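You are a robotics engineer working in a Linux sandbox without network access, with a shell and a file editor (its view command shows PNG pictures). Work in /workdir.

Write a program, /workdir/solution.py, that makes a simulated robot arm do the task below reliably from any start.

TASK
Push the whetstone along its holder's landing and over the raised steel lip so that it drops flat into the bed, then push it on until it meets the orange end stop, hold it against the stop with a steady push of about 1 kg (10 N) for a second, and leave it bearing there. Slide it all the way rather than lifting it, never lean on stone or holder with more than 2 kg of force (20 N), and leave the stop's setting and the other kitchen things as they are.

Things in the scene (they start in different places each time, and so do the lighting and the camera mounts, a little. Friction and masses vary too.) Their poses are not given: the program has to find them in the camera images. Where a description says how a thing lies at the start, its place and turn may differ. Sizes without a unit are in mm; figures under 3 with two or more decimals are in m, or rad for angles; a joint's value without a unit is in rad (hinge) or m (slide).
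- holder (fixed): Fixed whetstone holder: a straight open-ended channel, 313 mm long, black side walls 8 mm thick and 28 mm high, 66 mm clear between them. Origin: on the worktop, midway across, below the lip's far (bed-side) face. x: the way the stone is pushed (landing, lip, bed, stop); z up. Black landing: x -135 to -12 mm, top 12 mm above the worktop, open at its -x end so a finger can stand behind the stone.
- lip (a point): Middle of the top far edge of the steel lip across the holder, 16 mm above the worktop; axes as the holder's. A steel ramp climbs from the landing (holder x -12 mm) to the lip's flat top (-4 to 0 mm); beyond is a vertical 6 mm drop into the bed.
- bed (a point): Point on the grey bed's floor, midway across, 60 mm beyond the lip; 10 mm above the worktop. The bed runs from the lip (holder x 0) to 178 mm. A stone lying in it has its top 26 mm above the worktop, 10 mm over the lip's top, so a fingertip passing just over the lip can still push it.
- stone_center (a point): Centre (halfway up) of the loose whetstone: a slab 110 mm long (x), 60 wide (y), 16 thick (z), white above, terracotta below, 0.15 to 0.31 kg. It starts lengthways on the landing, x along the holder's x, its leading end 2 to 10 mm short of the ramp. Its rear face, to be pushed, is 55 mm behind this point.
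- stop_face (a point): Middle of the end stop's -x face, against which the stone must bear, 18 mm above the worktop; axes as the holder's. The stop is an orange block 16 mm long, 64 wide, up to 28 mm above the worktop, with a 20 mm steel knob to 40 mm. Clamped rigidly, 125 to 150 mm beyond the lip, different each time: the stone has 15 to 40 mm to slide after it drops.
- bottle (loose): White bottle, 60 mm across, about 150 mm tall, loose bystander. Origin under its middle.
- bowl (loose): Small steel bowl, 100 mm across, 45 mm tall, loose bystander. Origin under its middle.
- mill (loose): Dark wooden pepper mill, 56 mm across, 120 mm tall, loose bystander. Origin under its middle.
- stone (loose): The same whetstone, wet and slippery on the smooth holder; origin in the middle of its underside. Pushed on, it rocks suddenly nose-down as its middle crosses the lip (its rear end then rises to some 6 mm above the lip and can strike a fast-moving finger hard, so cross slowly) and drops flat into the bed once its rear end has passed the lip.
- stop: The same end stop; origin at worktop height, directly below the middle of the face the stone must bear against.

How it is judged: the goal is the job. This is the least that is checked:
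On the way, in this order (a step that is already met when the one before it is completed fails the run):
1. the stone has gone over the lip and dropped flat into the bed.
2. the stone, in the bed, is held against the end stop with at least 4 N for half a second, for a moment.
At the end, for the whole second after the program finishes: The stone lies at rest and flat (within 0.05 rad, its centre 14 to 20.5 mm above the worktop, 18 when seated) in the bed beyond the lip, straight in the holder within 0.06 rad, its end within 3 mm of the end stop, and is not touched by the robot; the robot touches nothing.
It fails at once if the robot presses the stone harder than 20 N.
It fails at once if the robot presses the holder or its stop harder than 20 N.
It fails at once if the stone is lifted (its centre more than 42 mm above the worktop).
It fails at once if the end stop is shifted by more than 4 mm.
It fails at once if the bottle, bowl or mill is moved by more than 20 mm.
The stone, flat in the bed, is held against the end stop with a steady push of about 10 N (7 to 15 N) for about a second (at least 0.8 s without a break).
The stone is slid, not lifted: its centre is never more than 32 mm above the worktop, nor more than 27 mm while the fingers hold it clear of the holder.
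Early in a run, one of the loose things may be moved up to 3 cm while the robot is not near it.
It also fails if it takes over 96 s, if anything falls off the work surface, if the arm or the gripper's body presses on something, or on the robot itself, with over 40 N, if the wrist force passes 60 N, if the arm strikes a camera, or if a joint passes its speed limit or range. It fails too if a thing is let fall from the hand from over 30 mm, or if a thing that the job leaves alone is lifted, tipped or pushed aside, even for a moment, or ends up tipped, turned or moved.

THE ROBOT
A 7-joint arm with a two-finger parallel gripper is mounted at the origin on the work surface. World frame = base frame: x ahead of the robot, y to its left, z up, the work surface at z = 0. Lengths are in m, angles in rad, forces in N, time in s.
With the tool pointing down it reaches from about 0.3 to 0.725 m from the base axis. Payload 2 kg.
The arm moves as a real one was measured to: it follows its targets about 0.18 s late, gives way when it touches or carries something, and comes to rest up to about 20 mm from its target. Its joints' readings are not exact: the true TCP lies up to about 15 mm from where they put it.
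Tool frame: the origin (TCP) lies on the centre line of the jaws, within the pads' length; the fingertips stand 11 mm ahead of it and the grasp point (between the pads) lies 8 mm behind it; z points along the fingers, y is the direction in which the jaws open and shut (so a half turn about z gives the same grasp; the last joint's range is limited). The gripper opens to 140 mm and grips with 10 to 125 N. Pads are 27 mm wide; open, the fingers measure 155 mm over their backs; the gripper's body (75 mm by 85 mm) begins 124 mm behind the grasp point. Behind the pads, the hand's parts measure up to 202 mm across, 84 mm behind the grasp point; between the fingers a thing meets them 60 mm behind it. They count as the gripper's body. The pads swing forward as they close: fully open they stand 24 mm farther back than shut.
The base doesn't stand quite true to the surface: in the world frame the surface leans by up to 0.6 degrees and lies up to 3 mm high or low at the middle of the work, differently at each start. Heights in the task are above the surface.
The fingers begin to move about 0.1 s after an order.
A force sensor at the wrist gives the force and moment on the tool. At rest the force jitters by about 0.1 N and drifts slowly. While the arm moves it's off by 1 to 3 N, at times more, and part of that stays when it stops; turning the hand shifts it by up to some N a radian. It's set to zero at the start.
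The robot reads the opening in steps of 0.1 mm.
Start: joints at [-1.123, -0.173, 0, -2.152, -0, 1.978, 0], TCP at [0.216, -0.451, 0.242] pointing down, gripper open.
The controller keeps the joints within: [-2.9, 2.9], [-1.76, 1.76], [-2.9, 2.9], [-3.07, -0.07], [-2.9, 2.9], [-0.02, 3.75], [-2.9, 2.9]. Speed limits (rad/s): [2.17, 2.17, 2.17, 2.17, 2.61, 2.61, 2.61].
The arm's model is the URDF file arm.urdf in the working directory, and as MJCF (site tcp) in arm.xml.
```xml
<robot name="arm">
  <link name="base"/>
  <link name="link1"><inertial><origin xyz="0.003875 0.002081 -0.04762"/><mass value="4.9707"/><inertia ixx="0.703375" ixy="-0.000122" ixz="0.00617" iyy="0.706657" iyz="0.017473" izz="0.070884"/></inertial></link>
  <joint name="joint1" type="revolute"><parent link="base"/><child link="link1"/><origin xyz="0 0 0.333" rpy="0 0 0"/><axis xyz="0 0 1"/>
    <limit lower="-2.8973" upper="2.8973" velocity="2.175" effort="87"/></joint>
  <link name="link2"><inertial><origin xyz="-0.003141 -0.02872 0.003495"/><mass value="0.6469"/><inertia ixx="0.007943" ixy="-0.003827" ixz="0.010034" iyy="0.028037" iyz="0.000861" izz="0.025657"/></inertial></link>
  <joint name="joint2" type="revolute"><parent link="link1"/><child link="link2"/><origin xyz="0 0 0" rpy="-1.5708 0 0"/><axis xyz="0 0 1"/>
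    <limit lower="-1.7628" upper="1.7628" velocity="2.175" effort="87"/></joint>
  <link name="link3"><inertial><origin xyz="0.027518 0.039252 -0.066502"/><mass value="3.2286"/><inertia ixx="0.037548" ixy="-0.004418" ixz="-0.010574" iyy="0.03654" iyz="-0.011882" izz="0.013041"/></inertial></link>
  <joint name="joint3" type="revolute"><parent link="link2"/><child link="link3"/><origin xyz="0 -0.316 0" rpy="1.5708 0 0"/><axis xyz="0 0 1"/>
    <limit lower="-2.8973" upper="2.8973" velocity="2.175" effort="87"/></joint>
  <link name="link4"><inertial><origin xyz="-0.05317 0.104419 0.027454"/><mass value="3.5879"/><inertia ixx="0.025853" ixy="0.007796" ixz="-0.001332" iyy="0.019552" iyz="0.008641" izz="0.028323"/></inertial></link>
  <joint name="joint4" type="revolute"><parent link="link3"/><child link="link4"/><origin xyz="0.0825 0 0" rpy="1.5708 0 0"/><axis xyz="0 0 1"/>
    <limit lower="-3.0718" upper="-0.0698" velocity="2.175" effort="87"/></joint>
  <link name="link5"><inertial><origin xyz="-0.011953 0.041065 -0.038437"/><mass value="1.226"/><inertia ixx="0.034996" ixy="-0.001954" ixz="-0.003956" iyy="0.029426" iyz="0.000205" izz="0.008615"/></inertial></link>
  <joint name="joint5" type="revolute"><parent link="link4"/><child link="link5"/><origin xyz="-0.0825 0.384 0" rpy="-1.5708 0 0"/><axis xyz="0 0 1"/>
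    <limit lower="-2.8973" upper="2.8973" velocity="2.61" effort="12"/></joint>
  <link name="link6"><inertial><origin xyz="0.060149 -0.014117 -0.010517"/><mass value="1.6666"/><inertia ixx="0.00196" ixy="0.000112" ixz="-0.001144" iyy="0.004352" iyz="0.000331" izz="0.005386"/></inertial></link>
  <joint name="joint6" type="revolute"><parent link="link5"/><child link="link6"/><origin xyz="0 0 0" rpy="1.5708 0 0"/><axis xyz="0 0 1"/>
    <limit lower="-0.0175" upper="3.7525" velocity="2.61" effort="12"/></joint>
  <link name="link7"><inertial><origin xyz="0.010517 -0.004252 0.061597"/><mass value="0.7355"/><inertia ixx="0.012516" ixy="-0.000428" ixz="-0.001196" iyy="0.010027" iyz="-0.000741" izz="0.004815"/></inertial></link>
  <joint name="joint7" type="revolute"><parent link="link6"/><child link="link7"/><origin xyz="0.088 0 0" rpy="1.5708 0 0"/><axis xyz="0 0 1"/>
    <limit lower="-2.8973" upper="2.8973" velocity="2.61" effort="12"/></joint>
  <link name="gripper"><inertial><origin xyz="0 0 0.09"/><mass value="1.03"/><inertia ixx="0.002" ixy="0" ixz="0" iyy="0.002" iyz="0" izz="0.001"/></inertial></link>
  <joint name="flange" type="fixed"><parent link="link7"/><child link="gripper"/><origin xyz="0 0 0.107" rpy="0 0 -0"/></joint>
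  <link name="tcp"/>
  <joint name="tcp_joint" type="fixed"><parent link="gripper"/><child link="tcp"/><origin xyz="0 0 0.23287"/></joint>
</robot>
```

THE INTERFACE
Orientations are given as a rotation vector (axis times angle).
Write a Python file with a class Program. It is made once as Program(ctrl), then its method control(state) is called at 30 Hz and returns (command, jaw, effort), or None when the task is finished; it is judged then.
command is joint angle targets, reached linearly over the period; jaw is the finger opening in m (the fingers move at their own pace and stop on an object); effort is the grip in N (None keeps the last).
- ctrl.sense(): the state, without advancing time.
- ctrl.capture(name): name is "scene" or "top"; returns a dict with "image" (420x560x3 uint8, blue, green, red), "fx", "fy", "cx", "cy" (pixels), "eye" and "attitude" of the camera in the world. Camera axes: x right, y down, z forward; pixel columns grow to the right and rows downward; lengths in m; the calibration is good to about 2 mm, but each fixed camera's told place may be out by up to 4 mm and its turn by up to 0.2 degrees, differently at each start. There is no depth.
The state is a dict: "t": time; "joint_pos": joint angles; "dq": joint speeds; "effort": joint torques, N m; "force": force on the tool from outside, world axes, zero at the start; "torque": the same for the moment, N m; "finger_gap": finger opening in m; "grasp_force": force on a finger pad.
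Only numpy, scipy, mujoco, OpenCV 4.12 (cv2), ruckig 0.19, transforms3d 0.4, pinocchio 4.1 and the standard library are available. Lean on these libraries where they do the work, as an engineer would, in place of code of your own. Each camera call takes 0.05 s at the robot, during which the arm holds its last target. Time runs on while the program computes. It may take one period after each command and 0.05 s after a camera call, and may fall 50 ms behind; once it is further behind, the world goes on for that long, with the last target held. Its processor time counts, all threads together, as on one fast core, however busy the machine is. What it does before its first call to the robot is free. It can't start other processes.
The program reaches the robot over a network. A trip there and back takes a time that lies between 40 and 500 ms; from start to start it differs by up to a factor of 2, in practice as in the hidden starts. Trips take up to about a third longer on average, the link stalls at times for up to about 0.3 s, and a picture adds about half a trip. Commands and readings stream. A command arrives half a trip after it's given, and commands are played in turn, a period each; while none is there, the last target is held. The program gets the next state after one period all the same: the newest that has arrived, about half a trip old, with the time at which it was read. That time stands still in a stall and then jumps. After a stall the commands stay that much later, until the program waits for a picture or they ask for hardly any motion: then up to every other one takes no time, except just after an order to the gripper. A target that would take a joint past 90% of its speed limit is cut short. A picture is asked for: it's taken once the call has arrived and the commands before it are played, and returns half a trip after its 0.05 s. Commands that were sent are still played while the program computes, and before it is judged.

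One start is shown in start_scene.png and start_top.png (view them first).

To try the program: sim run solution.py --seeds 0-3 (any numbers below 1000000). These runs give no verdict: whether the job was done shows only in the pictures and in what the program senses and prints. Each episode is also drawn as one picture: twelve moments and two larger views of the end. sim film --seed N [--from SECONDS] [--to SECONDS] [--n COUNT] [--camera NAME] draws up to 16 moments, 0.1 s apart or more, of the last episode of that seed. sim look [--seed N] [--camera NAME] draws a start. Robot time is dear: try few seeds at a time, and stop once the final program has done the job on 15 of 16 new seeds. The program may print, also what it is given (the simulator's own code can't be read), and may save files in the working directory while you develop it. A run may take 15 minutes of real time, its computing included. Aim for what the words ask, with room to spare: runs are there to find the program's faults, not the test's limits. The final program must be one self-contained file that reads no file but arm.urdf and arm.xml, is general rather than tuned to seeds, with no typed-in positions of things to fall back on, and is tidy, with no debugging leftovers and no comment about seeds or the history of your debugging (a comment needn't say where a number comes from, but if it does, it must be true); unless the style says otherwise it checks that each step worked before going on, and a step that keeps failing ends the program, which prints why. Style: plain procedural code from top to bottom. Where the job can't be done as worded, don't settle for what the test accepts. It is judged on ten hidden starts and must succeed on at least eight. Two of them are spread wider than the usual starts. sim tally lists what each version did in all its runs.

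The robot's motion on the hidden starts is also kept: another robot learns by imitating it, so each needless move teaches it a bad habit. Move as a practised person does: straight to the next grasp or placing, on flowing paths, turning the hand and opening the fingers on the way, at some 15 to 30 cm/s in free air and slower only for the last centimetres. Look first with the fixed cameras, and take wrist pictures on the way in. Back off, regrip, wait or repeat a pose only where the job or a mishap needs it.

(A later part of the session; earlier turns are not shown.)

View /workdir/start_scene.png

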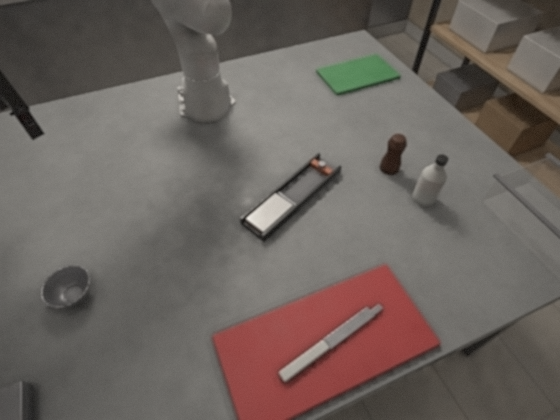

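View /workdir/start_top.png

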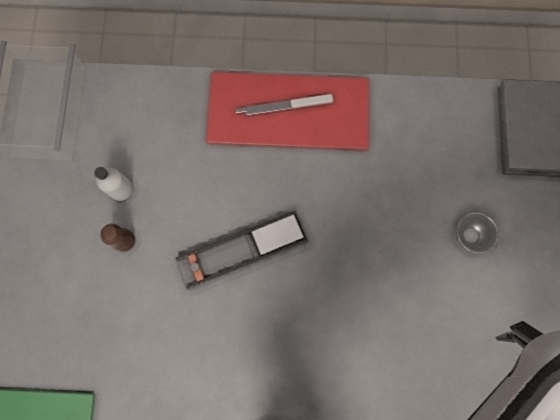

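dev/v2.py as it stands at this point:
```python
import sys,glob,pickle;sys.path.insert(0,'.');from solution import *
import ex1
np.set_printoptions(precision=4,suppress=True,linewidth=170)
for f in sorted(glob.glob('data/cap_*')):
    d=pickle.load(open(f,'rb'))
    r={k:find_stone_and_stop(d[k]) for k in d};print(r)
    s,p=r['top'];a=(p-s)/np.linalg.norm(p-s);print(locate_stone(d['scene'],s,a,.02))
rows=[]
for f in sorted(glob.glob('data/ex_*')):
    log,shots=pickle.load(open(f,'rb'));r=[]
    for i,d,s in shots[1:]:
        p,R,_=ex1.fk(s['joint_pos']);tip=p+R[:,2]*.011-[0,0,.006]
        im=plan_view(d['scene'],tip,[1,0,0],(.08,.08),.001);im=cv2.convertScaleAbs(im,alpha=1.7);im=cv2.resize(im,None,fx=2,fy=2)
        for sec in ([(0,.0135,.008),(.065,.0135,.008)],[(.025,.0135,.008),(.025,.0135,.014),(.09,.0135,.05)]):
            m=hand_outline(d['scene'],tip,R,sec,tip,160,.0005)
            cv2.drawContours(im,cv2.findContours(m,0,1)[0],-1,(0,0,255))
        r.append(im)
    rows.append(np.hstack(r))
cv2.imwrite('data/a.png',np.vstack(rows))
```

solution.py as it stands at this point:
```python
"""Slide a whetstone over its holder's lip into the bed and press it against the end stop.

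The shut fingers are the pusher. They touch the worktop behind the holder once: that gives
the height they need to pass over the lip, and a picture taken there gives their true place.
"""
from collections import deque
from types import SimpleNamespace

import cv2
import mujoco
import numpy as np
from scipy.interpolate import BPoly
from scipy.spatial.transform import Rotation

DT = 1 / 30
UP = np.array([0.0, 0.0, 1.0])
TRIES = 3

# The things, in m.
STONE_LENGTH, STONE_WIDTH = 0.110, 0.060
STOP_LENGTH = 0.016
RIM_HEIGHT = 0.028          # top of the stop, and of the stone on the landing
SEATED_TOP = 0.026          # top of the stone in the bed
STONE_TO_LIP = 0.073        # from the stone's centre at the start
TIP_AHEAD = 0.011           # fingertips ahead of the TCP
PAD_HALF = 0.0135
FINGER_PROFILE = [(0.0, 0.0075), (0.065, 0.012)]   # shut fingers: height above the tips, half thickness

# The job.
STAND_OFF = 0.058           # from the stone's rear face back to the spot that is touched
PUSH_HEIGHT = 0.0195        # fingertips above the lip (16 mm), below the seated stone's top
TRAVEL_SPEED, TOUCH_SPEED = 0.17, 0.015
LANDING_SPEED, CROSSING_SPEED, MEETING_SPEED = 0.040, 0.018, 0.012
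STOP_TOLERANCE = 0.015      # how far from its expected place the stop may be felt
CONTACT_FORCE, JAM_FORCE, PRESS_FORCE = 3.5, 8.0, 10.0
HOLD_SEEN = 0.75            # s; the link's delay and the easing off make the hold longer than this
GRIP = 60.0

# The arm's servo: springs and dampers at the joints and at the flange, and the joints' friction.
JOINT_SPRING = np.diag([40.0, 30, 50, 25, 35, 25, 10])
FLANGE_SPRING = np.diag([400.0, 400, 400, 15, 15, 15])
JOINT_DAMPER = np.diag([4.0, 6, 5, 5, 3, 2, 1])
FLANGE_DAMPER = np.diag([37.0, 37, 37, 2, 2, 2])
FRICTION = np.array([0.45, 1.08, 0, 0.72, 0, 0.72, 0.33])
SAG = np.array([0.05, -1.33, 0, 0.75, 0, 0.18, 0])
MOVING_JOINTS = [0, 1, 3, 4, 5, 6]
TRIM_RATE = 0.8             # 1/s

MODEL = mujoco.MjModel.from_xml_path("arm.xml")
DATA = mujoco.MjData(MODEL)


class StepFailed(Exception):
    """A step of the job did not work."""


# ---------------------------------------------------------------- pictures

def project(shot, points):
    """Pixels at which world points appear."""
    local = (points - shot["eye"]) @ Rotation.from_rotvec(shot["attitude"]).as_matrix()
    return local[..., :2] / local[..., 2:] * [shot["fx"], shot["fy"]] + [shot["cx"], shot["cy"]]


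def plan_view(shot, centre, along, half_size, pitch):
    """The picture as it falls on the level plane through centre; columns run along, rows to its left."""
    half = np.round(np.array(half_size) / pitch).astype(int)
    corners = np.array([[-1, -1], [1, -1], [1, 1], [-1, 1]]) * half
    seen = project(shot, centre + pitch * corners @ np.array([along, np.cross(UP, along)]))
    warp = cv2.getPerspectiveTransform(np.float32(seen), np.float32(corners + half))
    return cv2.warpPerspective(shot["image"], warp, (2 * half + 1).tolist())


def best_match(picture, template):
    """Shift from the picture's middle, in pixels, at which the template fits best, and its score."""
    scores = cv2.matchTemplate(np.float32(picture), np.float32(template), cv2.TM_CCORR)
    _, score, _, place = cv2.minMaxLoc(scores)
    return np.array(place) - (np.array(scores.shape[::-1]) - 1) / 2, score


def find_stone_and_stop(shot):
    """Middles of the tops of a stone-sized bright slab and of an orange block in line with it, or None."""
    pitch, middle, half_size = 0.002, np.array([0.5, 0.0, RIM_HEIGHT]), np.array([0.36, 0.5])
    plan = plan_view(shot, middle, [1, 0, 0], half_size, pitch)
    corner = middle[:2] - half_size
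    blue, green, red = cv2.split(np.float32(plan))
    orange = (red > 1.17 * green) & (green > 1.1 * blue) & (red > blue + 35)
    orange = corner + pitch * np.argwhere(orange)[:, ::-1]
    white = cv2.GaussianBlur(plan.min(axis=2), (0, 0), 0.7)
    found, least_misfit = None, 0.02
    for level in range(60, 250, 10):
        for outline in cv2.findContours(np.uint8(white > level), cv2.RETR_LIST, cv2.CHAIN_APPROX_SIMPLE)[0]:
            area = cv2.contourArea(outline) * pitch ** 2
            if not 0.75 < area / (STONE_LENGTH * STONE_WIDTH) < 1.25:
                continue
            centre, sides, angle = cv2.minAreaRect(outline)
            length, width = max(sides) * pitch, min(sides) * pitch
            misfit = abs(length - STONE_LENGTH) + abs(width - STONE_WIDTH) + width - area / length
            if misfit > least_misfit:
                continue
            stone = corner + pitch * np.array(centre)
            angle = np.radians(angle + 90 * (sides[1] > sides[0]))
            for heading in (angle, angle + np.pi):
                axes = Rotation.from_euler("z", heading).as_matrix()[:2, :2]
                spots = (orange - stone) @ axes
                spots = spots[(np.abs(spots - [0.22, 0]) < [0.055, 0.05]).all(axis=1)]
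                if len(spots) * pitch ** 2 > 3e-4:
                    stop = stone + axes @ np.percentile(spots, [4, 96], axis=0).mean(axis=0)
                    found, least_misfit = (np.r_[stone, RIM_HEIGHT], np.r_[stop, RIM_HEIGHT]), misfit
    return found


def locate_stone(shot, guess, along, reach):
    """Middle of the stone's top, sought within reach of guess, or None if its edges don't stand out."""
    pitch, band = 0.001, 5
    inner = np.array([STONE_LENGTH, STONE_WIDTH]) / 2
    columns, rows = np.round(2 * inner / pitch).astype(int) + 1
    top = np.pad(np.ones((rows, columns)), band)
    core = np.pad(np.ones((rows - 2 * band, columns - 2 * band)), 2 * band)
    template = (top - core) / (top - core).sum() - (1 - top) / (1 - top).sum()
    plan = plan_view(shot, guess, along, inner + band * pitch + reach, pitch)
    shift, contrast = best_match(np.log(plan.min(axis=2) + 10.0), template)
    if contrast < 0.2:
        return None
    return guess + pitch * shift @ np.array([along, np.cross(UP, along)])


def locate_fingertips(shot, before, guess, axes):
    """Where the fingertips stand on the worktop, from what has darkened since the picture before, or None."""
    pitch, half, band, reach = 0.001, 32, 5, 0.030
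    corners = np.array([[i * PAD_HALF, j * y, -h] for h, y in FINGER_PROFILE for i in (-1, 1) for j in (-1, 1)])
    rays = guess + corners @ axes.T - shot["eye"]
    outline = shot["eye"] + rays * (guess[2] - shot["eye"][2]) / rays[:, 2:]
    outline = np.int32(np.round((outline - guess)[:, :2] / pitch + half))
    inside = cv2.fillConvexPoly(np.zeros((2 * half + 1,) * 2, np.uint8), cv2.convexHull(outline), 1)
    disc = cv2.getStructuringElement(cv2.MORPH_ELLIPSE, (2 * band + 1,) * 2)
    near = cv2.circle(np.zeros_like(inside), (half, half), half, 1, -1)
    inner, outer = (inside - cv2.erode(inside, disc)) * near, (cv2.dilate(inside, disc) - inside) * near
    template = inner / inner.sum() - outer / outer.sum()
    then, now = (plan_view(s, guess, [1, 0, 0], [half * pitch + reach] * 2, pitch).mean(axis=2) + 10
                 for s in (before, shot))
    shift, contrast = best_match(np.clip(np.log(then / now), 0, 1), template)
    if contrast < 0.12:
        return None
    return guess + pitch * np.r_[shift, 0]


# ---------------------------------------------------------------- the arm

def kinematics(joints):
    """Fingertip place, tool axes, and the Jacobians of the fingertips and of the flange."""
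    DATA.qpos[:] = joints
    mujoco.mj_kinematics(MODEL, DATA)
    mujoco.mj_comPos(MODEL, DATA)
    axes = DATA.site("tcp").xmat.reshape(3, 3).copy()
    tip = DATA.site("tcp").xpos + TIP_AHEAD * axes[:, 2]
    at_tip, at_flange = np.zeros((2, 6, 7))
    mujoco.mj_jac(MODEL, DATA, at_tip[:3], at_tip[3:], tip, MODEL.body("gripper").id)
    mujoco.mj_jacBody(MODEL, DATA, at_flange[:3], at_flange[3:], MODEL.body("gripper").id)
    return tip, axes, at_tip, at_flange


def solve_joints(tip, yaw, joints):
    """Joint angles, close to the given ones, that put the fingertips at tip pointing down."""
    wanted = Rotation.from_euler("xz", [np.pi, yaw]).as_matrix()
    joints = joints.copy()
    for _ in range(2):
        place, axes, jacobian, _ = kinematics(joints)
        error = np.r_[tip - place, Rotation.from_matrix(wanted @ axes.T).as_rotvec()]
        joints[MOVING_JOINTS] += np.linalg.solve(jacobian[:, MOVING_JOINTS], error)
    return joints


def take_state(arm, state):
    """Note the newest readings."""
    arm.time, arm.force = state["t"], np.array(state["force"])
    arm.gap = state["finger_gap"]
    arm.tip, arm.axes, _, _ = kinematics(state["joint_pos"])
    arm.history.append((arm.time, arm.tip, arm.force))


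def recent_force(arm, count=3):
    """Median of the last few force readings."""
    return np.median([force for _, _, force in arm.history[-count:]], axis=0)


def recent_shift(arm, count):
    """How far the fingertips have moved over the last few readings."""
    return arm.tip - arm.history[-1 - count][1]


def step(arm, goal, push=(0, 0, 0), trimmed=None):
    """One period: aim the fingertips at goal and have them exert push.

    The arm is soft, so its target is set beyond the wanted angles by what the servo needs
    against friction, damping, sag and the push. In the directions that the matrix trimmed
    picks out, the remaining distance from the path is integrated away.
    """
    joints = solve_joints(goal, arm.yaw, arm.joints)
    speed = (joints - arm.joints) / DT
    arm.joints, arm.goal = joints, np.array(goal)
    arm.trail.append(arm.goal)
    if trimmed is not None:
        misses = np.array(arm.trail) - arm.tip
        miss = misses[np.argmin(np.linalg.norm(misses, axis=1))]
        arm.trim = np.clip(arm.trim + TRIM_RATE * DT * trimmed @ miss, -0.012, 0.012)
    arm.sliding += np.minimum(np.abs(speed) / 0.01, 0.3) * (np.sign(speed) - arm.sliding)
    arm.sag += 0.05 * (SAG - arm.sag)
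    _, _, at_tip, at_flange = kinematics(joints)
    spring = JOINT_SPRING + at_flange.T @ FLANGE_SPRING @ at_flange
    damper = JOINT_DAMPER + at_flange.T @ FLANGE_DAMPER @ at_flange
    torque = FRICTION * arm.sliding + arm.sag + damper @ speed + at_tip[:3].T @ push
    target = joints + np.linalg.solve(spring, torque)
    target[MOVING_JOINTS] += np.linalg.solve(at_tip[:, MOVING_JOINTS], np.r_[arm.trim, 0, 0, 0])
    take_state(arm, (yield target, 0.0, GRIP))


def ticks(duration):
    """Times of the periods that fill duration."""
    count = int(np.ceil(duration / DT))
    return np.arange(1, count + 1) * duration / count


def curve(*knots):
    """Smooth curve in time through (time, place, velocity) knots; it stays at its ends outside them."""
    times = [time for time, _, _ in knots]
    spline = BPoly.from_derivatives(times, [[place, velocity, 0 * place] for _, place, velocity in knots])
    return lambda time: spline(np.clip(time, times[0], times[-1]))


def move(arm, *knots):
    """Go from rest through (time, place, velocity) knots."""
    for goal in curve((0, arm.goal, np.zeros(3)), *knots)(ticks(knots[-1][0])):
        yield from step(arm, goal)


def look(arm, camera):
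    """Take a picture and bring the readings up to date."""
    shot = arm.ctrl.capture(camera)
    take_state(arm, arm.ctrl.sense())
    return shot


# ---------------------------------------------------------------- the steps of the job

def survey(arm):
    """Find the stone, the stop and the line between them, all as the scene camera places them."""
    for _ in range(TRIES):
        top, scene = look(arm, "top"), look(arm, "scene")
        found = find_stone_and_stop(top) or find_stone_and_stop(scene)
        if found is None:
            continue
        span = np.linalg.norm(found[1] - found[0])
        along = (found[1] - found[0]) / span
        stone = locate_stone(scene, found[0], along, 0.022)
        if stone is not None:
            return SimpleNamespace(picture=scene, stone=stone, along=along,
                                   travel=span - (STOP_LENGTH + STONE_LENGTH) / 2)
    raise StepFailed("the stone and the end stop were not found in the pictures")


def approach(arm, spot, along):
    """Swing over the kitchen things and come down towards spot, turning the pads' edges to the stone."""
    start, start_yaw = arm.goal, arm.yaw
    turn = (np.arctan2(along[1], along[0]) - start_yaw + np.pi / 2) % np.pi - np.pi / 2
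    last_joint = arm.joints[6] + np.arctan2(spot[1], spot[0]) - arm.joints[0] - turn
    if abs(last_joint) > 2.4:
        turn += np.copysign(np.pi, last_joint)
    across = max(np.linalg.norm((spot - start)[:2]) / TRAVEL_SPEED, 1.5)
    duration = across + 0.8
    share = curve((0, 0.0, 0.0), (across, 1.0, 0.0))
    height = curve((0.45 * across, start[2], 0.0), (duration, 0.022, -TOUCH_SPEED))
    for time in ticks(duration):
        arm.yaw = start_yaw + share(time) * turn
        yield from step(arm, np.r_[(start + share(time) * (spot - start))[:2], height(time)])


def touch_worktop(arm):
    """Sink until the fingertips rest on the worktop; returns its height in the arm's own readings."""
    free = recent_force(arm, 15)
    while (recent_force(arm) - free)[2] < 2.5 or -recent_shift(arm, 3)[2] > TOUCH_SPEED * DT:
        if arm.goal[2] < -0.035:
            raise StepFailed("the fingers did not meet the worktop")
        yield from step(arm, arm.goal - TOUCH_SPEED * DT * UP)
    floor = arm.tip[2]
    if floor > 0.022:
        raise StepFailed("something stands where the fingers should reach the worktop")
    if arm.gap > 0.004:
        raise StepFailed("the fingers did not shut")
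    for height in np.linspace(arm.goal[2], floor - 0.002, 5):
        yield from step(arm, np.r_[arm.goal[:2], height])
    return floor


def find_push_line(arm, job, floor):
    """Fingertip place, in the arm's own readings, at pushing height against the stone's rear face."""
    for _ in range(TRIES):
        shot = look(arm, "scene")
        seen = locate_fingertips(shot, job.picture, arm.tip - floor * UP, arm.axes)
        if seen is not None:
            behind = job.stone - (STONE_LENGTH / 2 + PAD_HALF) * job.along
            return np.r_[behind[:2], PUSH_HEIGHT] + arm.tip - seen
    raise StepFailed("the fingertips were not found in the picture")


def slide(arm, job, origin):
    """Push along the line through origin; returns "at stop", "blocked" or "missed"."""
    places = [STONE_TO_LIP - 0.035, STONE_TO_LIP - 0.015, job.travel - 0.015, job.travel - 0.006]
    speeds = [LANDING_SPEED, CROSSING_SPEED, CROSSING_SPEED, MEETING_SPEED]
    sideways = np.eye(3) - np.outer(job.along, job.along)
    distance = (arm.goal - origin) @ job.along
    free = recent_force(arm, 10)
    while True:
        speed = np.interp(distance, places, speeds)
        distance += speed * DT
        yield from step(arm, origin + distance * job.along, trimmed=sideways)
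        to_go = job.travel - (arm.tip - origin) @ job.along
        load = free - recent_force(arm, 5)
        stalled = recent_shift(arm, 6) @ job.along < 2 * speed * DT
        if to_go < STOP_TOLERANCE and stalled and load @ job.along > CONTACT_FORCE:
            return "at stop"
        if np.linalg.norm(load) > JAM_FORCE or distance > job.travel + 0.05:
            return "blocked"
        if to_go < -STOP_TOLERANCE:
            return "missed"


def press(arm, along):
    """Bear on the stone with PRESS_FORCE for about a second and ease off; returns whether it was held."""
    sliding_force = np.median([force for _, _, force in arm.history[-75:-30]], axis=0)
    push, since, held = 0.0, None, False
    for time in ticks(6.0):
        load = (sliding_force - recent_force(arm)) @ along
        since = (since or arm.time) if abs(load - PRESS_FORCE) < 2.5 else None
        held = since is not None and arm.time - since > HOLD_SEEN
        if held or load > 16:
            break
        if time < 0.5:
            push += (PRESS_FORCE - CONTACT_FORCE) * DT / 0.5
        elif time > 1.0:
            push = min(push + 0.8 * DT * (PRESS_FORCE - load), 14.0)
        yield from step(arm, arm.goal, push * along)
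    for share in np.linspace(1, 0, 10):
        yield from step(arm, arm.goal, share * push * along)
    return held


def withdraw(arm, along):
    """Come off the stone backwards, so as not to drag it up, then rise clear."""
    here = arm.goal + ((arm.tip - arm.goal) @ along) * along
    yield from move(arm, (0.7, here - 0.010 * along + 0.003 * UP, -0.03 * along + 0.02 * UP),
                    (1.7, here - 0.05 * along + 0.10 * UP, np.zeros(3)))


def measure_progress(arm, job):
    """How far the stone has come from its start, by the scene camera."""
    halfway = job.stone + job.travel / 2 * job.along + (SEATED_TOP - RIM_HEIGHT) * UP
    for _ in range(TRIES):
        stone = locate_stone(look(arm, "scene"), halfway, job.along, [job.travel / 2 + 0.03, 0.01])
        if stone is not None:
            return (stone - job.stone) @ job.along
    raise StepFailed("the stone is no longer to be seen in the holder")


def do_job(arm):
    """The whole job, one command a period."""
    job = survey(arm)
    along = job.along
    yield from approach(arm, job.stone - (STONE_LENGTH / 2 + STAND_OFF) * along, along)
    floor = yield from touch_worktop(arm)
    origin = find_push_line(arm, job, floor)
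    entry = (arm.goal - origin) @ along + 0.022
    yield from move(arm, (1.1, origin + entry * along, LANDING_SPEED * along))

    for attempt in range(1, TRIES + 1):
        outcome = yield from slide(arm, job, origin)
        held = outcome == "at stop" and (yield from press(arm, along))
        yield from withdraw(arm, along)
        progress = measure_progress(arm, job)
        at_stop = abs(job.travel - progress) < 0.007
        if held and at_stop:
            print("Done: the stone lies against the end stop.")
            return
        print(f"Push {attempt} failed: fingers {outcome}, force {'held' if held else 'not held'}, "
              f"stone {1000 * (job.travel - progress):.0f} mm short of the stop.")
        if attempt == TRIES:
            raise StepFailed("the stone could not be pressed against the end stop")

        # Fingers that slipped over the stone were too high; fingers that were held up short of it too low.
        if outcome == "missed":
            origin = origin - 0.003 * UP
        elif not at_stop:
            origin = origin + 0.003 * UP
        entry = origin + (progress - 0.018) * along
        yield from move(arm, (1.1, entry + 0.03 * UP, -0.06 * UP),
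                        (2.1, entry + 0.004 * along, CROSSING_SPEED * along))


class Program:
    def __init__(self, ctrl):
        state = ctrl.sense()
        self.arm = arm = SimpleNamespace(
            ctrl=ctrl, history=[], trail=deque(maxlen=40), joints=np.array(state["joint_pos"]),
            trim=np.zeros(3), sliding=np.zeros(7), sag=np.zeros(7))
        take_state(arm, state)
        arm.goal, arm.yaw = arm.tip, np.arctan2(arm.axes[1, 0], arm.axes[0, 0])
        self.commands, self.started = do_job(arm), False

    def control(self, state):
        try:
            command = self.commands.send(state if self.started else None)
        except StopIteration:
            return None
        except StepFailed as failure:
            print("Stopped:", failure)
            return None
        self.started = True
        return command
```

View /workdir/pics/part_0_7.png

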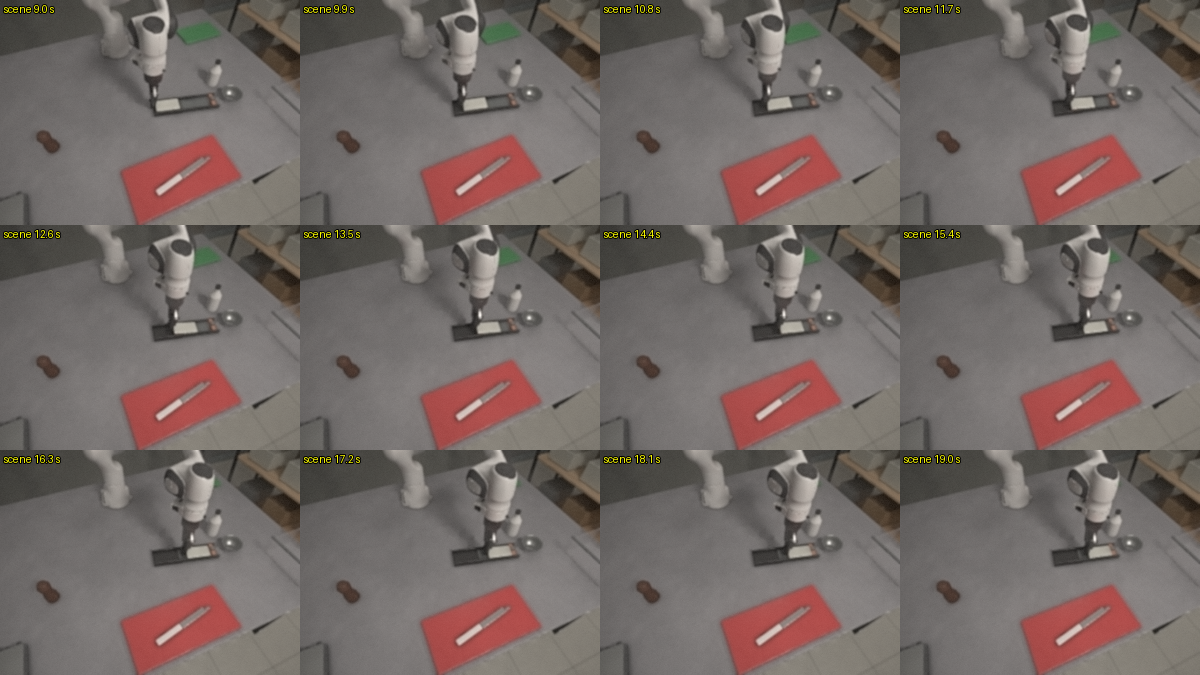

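```bash
cd /workdir; python - <<'E'
s=open('solution.py').read()
s=s.replace("PAD_HALF = 0.0135\n","TIP_HALF = 0.011            # half the fingertips' width, along the push\n").replace("PAD_HALF","TIP_HALF")
s=s.replace("[(0.0, 0.0075), (0.065, 0.012)]","[(0.0, 0.005), (0.065, 0.010)]").replace("PUSH_HEIGHT = 0.0195","PUSH_HEIGHT = 0.021 ")
s=s.replace("orange = (red > 1.17 * green) & (green > 1.1 * blue) & (red > blue + 35)","orange = (red > 1.13 * green) & (green > 1.05 * blue) & (red > blue + 30)")
open('solution.py','w').write(s)
E
cat > dev/wall.py <<'E'
_w=withdraw
def withdraw(arm,along):
    o=_DBG['origin'];e=o+.11*along+.022*UP;l=np.cross(UP,along);r=[]
    yield from move(arm,(1.0,e,np.zeros(3)))
    for sg in (1,-1):
        yield from move(arm,(1.0,e+sg*.012*l,sg*.012*l))
        f=recent_force(arm,8)
        while -sg*(recent_force(arm)-f)@l<3 and abs((arm.goal-o)@l)<.06: yield from step(arm,arm.goal+sg*.012*DT*l)
        r.append(round(1e3*(arm.tip-o)@l,1))
    print('WALLS',r)
    yield from move(arm,(1.,e,np.zeros(3)))
    yield from _w(arm,along)
E
cat solution.py dev/tail.py dev/wall.py > dev/logged.py; sim run dev/logged.py --seeds 8-10 | grep -v drawn
(cat solution.py dev/tail.py; echo 'PUSH_HEIGHT=.0135') > dev/low.py;  sim run dev/low.py --seeds 11 | grep -v drawn
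(cat solution.py dev/tail.py; echo 'PUSH_HEIGHT=.028') > dev/high.py;  sim run dev/high.py --seeds 3 | grep -v drawn; python dev/an.py 2
```

```bash
cd /workdir; mkdir -p data/looks; for s in $(seq 100 139); do f=$(sim look --seed $s --camera top | awk '{print $2}'); mv $f data/looks/$s.png; done
cat > dev/v4.py <<'E'
import sys,glob,pickle;sys.path.insert(0,'.');from solution import *
np.set_printoptions(precision=3,suppress=True,linewidth=170)
d=pickle.load(open(sorted(glob.glob('data/cap_*'))[1],'rb'))['top'];ims=[]
for f in sorted(glob.glob('data/looks/*')):
    d['image']=cv2.imread(f);r=find_stone_and_stop(d);im=d['image'].copy()
    if r is None: print(f,None)
    else:
        print(f,r[0][:2],round(np.linalg.norm(r[1]-r[0]),3),round(np.degrees(np.arctan2(*(r[1]-r[0])[1::-1]))))
        for p in r: cv2.circle(im,tuple(project(d,p).round().astype(int).tolist()),2,(255,0,0),-1)
    ims.append(im[150:330,130:430])
cv2.imwrite('data/b.png',np.vstack([np.hstack(ims[i:i+5]) for i in range(0,40,5)]))
E
python dev/v4.py; python dev/v2.py 2>/dev/null | grep scene
```

View /workdir/data/b.png

View /workdir/data/p0.png

View /workdir/data/p1.png

```text
seed 8: ran (29.81 s)
  peaks (forces smoothed over 0.04 s; joint_speed as a share of its limit): {'wrist_N': 12.16, 'joint_speed': 0.31}
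  printed:
    origin offset mm [ 0.4 -4.6  5.2] stone [ 0.517 -0.027  0.028] along [-0.25  0.97  0.  ] travel 0.1427
    WALLS [np.float64(24.6), np.float64(-26.6)]
    Done: the stone lies against the end stop.
    /workdir/data/run_1799217573055.pkl
seed 9: ran (29.53 s)
  peaks (forces smoothed over 0.04 s; joint_speed as a share of its limit): {'wrist_N': 10.89, 'joint_speed': 0.27}
  printed:
    origin offset mm [ 1.4 -8.6  5.7] stone [ 0.63  -0.085  0.028] along [-0.24  0.97  0.  ] travel 0.1414
    WALLS [np.float64(18.6), np.float64(-32.5)]
    Done: the stone lies against the end stop.
    /workdir/data/run_1799217573238.pkl
seed 10: ran (29.59 s)
  peaks (forces smoothed over 0.04 s; joint_speed as a share of its limit): {'wrist_N': 11.64, 'joint_speed': 0.53}
  printed:
    origin offset mm [ 3.8 -6.6  6.1] stone [ 0.499 -0.081  0.028] along [0.31 0.95 0.  ] travel 0.1532
    WALLS [np.float64(24.2), np.float64(-27.2)]
    Done: the stone lies against the end stop.
    /workdir/data/run_1799217573288.pkl
3 run
seed 11: ran (22.87 s)
  peaks (forces smoothed over 0.04 s; joint_speed as a share of its limit): {'wrist_N': 11.53, 'joint_speed': 0.57}
  printed:
    origin offset mm [ 6.  -0.7  1.5] stone [ 0.459 -0.025  0.028] along [0.42 0.91 0.  ] travel 0.1679
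    Done: the stone lies against the end stop.
    /workdir/data/run_1799217631411.pkl
1 run
seed 3: ran (35.68 s)
  peaks (forces smoothed over 0.04 s; joint_speed as a share of its limit): {'wrist_N': 10.81, 'joint_speed': 0.37}
  printed:
    origin offset mm [ 1.8 -3.5  2. ] stone [ 0.5   -0.048  0.028] along [-0.07  1.    0.  ] travel 0.164
    Push 1 failed: fingers missed, force not held, stone 163 mm short of the stop.
    Done: the stone lies against the end stop.
    /workdir/data/run_1799217712473.pkl
1 run
0 17631411.pkl T 20.9 z 12.7..16.4 y -1.3..0.2 peakFx 11.7 peakFz 8.0 hold 1.67 mean 10.6 stop err 1.8
1 17712473.pkl T 33.8 z 24.3..135.2 y -1.1..1.0 peakFx 11.0 peakFz 8.9 hold 1.43 mean 10.2 stop err 20.1
```

```text
data/looks/100.png [ 0.499 -0.043] 0.219 69
data/looks/101.png [ 0.623 -0.101] 0.237 95
data/looks/102.png [ 0.392 -0.123] 0.226 83
data/looks/103.png [ 0.493 -0.089] 0.223 111
data/looks/104.png [ 0.452 -0.025] 0.226 71
data/looks/105.png [ 0.59  -0.031] 0.226 90
data/looks/106.png [ 0.599 -0.14 ] 0.208 87
data/looks/107.png [ 0.58  -0.128] 0.208 104
data/looks/108.png [0.557 0.044] 0.223 81
data/looks/109.png [0.465 0.102] 0.223 81
data/looks/110.png [ 0.612 -0.021] 0.211 90
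data/looks/111.png [ 0.44  -0.188] 0.209 101
data/looks/112.png [ 0.463 -0.003] 0.218 66
data/looks/113.png [ 0.507 -0.121] 0.205 92
data/looks/114.png [ 0.571 -0.232] 0.232 101
data/looks/115.png [ 0.462 -0.024] 0.22 109
data/looks/116.png [0.486 0.095] 0.219 116
data/looks/117.png [ 0.419 -0.065] 0.212 86
data/looks/118.png [0.561 0.031] 0.217 79
data/looks/119.png [ 0.564 -0.122] 0.222 88
data/looks/120.png [ 0.59 -0.13] 0.228 100
data/looks/121.png [ 0.556 -0.038] 0.21 97
data/looks/122.png [ 0.433 -0.037] 0.223 78
data/looks/123.png [ 0.508 -0.055] 0.226 75
data/looks/124.png [ 0.628 -0.038] 0.218 104
data/looks/125.png [0.534 0.022] 0.219 76
data/looks/126.png [0.511 0.107] 0.221 117
data/looks/127.png [ 0.581 -0.144] 0.214 115
data/looks/128.png [ 0.567 -0.115] 0.221 86
data/looks/129.png [ 0.607 -0.025] 0.226 113
data/looks/130.png [ 0.41  -0.205] 0.218 86
data/looks/131.png [ 0.558 -0.004] 0.223 72
data/looks/132.png [0.592 0.07 ] 0.228 113
data/looks/133.png [0.464 0.031] 0.217 88
data/looks/134.png [ 0.592 -0.023] 0.214 106
data/looks/135.png [ 0.584 -0.116] 0.228 118
data/looks/136.png [ 0.564 -0.16 ] 0.21 85
data/looks/137.png [ 0.471 -0.217] 0.206 99
data/looks/138.png [ 0.476 -0.04 ] 0.204 115
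data/looks/139.png [ 0.547 -0.146] 0.222 68
{'scene': (array([ 0.4802, -0.0461,  0.028 ]), array([0.5553, 0.1509, 0.028 ])), 'top': (array([ 0.4839, -0.0482,  0.028 ]), array([0.5611, 0.1492, 0.028 ]))}
{'scene': (array([ 0.4998, -0.0477,  0.028 ]), array([0.4821, 0.1761, 0.028 ])), 'top': (array([ 0.4968, -0.0494,  0.028 ]), array([0.4799, 0.1771, 0.028 ]))}
{'scene': (array([ 0.5754, -0.0578,  0.028 ]), array([0.4891, 0.1409, 0.028 ])), 'top': (array([ 0.5695, -0.0516,  0.028 ]), array([0.4831, 0.1511, 0.028 ]))}
{'scene': (array([ 0.5426, -0.0488,  0.028 ]), array([0.6357, 0.1478, 0.028 ])), 'top': (array([ 0.5535, -0.0494,  0.028 ]), array([0.6468, 0.1469, 0.028 ]))}
{'scene': (array([0.4785, 0.0619, 0.028 ]), array([0.5168, 0.2677, 0.028 ])), 'top': (array([0.4778, 0.0635, 0.028 ]), array([0.5185, 0.2689, 0.028 ]))}
{'scene': (array([0.5376, 0.0448, 0.028 ]), array([0.6212, 0.2572, 0.028 ])), 'top': (array([0.5411, 0.0428, 0.028 ]), array([0.6249, 0.2521, 0.028 ]))}
```

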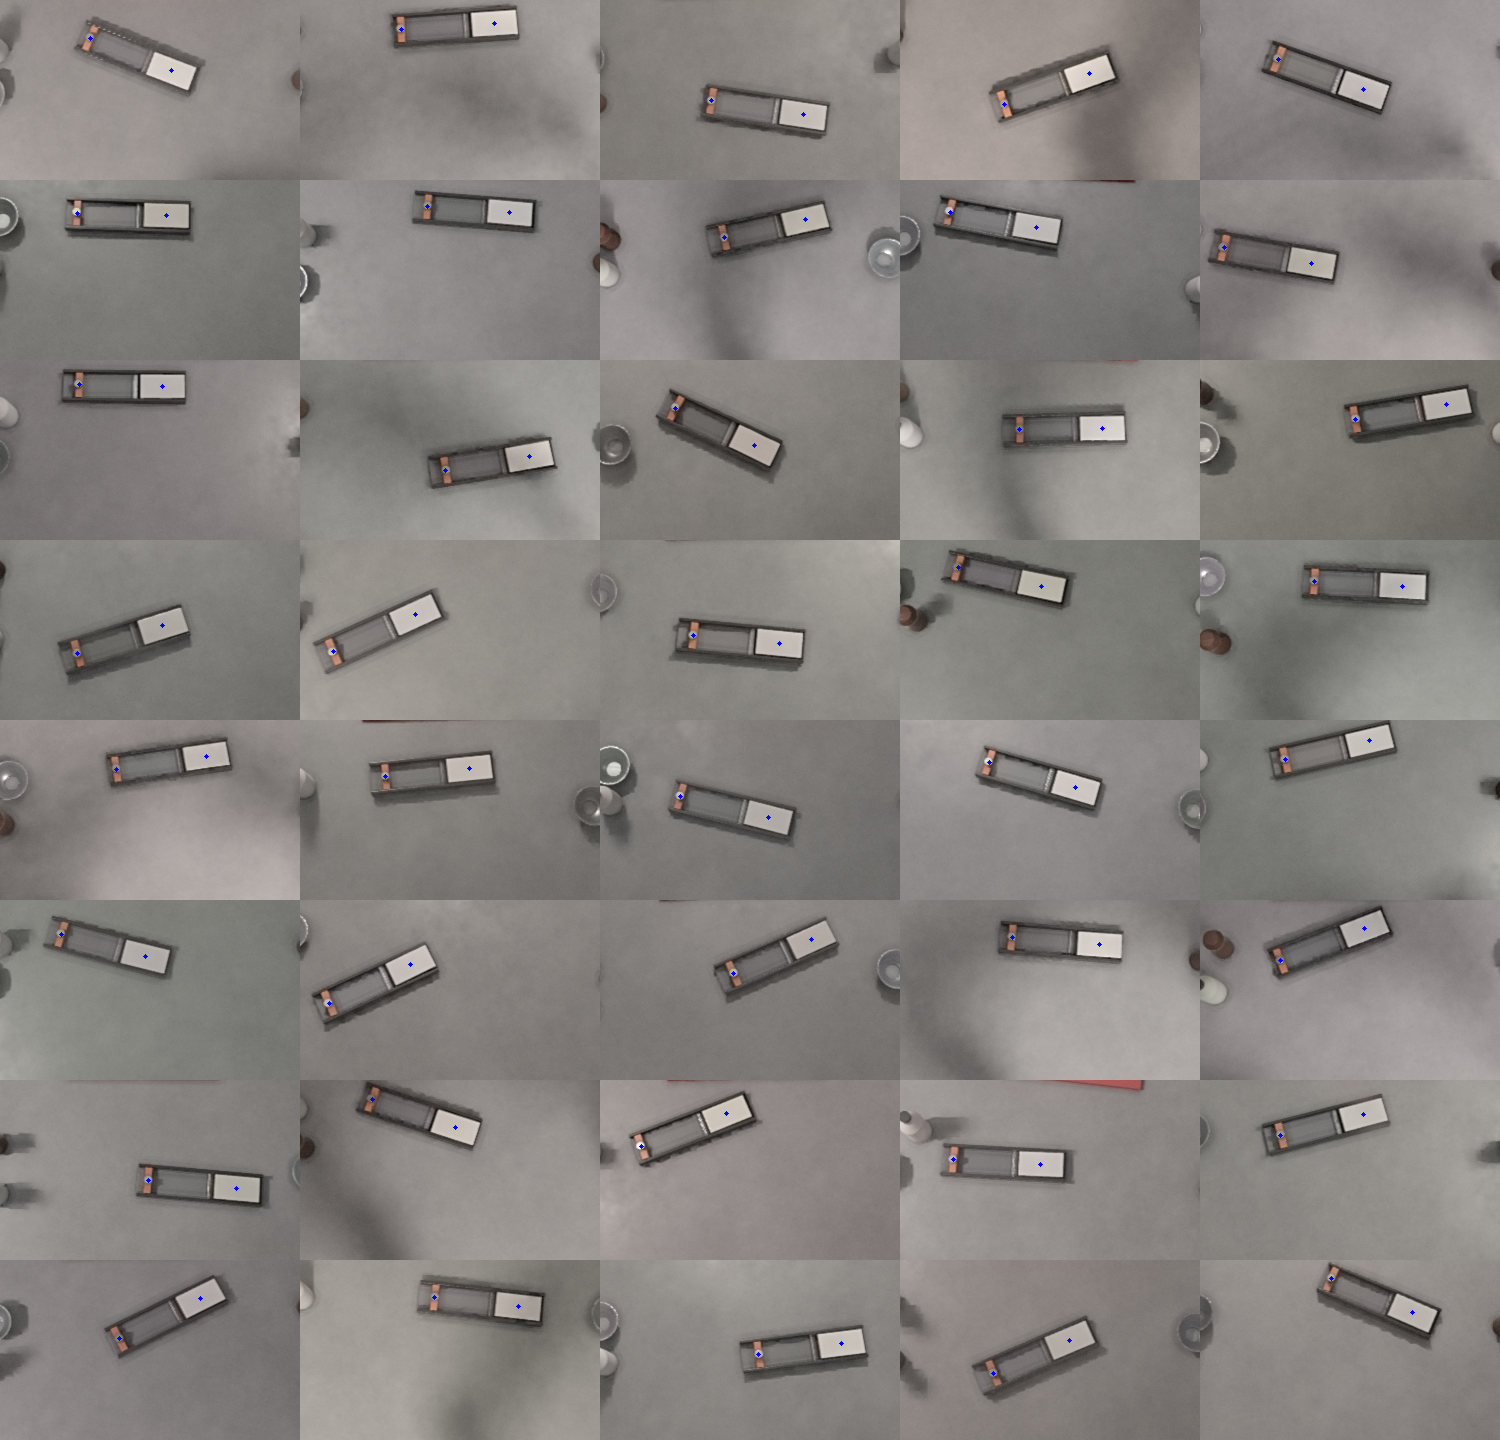

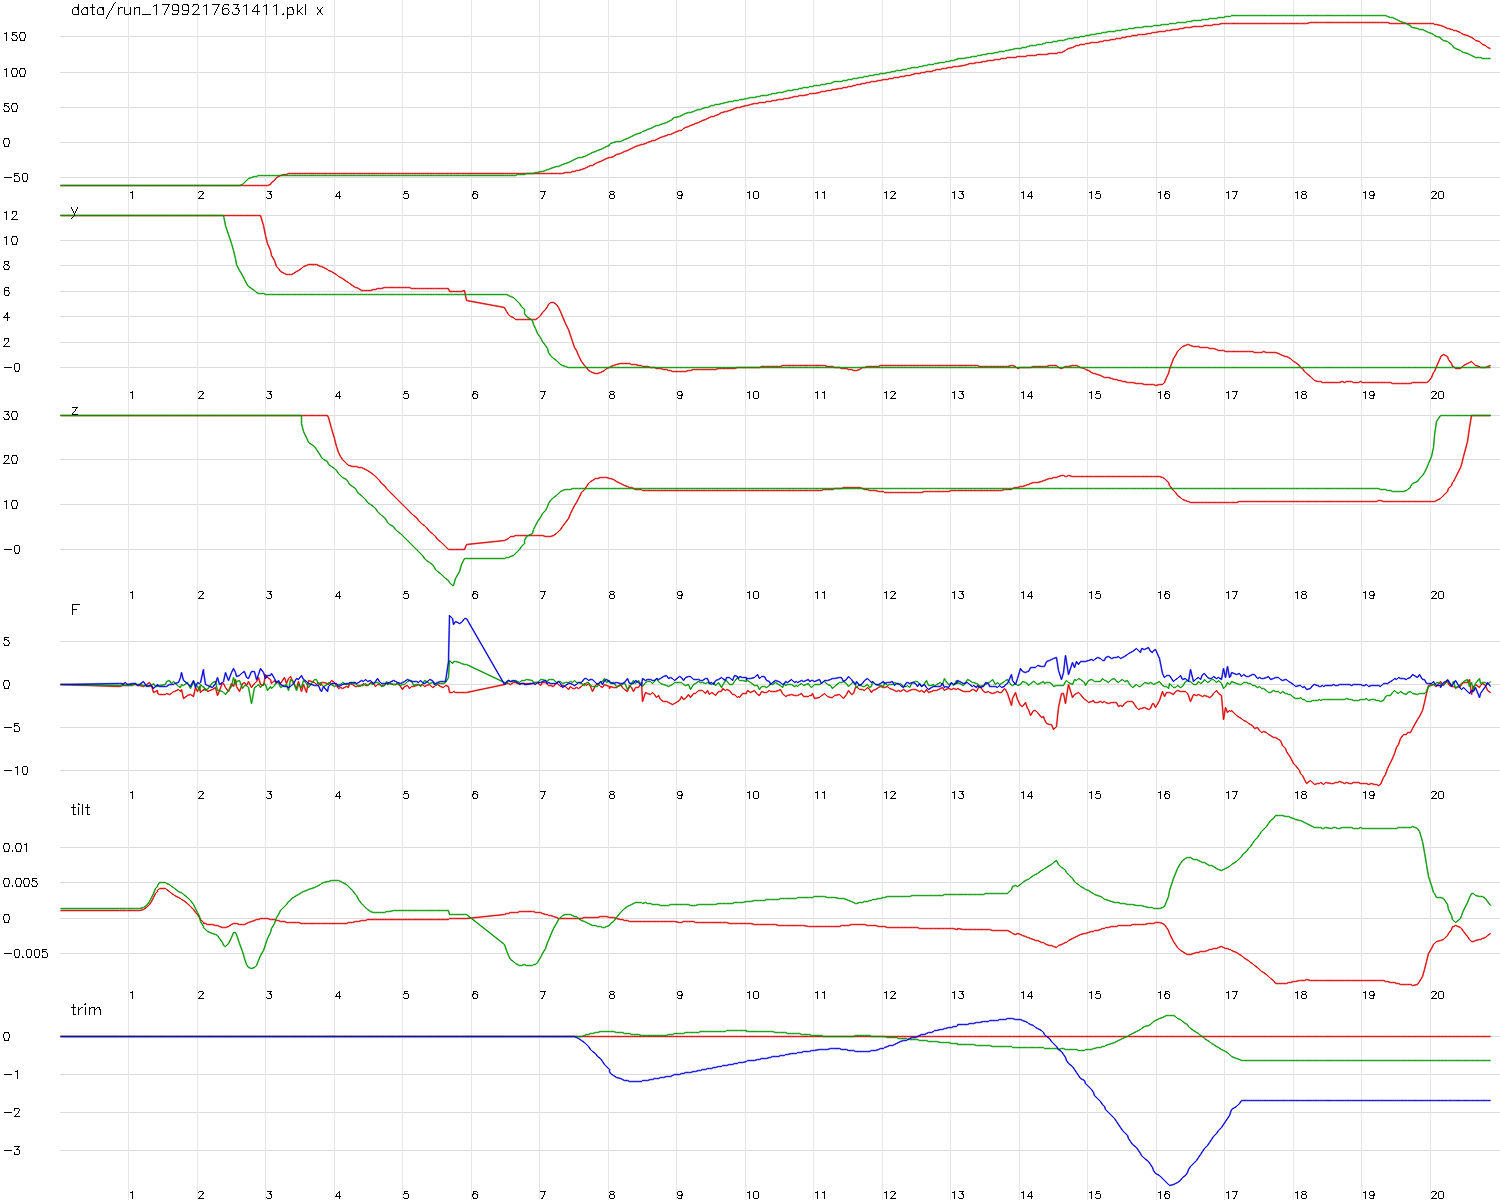

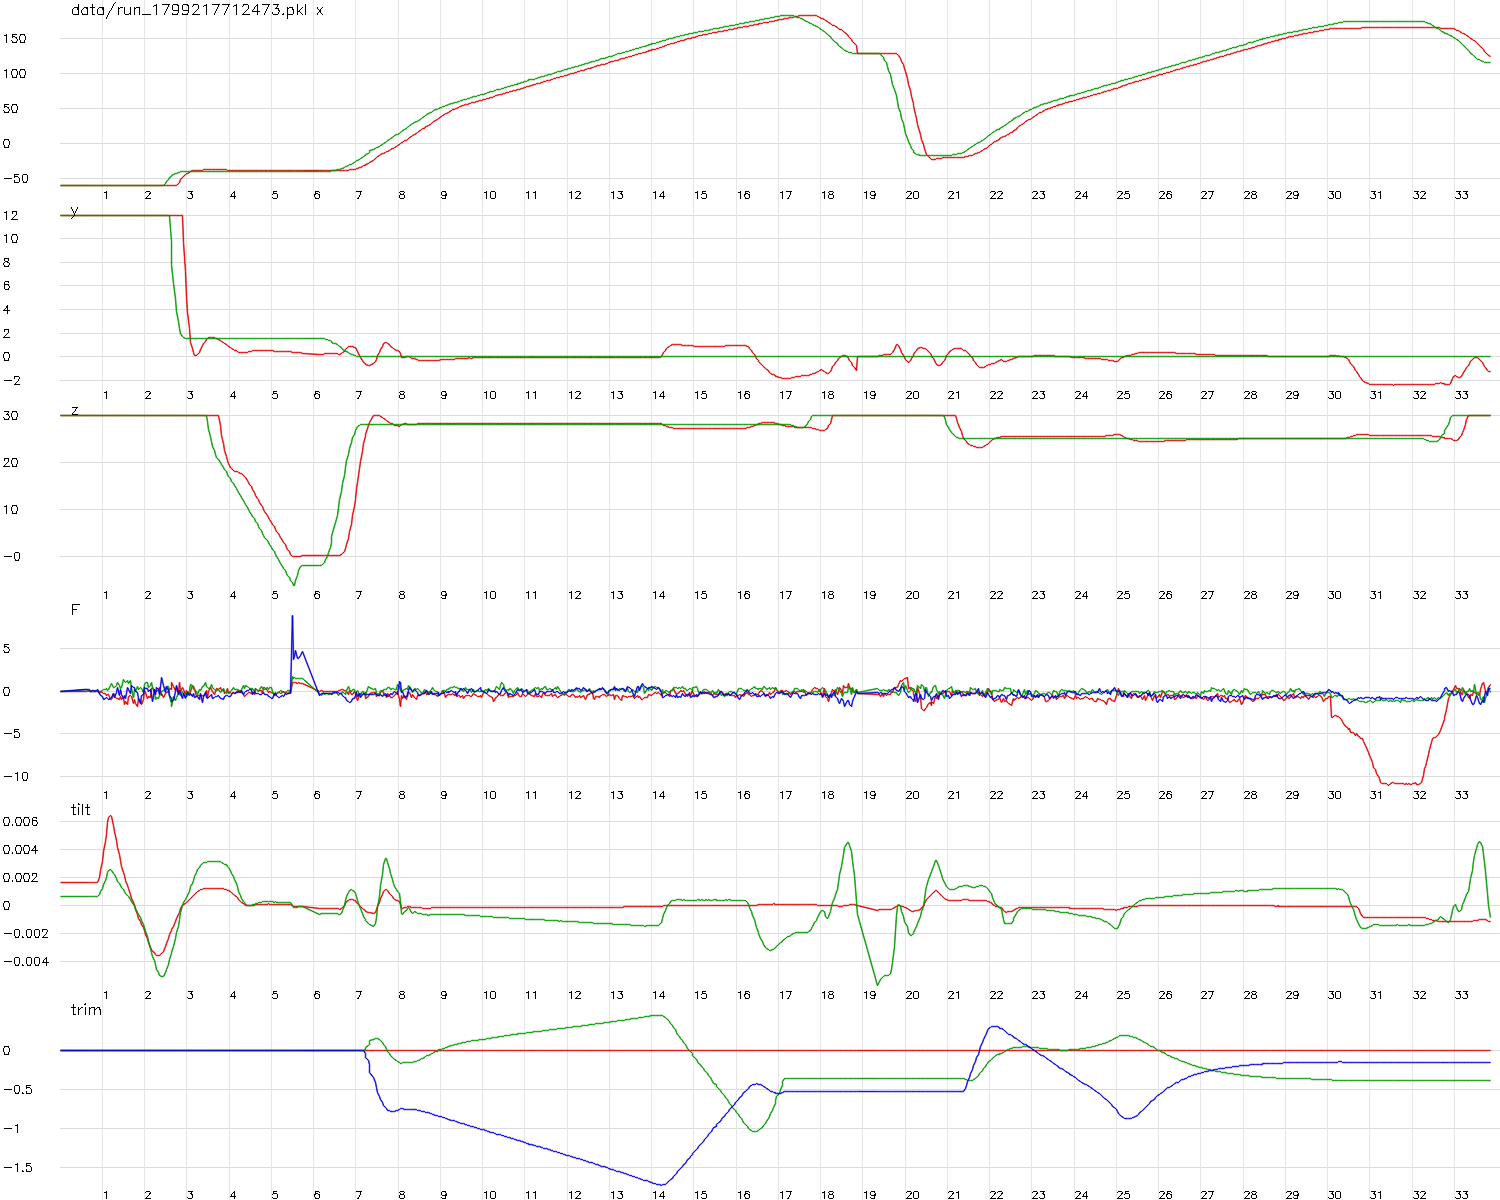

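```bash
cd /workdir; for s in $(seq 140 219); do f=$(sim look --seed $s --camera top | awk '{print $2}'); mv $f data/looks/$s.png; done
cat > dev/v5.py <<'E'
import sys,glob,pickle;sys.path.insert(0,'.');from solution import *
d=pickle.load(open(sorted(glob.glob('data/cap_*'))[1],'rb'))['top'];ims=[]
for f in sorted(glob.glob('data/looks/*')):
    d['image']=cv2.imread(f);r=find_stone_and_stop(d);im=d['image'].copy()
    if r is None: print(f,None);continue
    L=np.linalg.norm(r[1]-r[0])
    if not .2<L<.24: print(f,L)
    a=(r[1]-r[0])/L;p=r[0]-.113*a
    c=tuple(project(d,p).round().astype(int).tolist());cv2.circle(im,c,2,(255,0,0),-1);cv2.circle(im,c,26,(255,0,0),1)
    cv2.putText(im,f[-7:-4],(270,140),0,.5,(0,0,0));ims.append((p[1],im[120:400,260:560]))
ims.sort(key=lambda x:x[0]);print(np.round([i[0] for i in ims[:20]],2));ims=[i[1] for i in ims]
cv2.imwrite('data/b.png',np.vstack([np.hstack(ims[i:i+5]) for i in range(0,20,5)]))
E
python dev/v5.py
```

View /workdir/data/b.png

```text
[-0.34 -0.33 -0.33 -0.32 -0.32 -0.32 -0.3  -0.3  -0.28 -0.28 -0.28 -0.28
 -0.27 -0.27 -0.27 -0.27 -0.27 -0.26 -0.26 -0.26]
```

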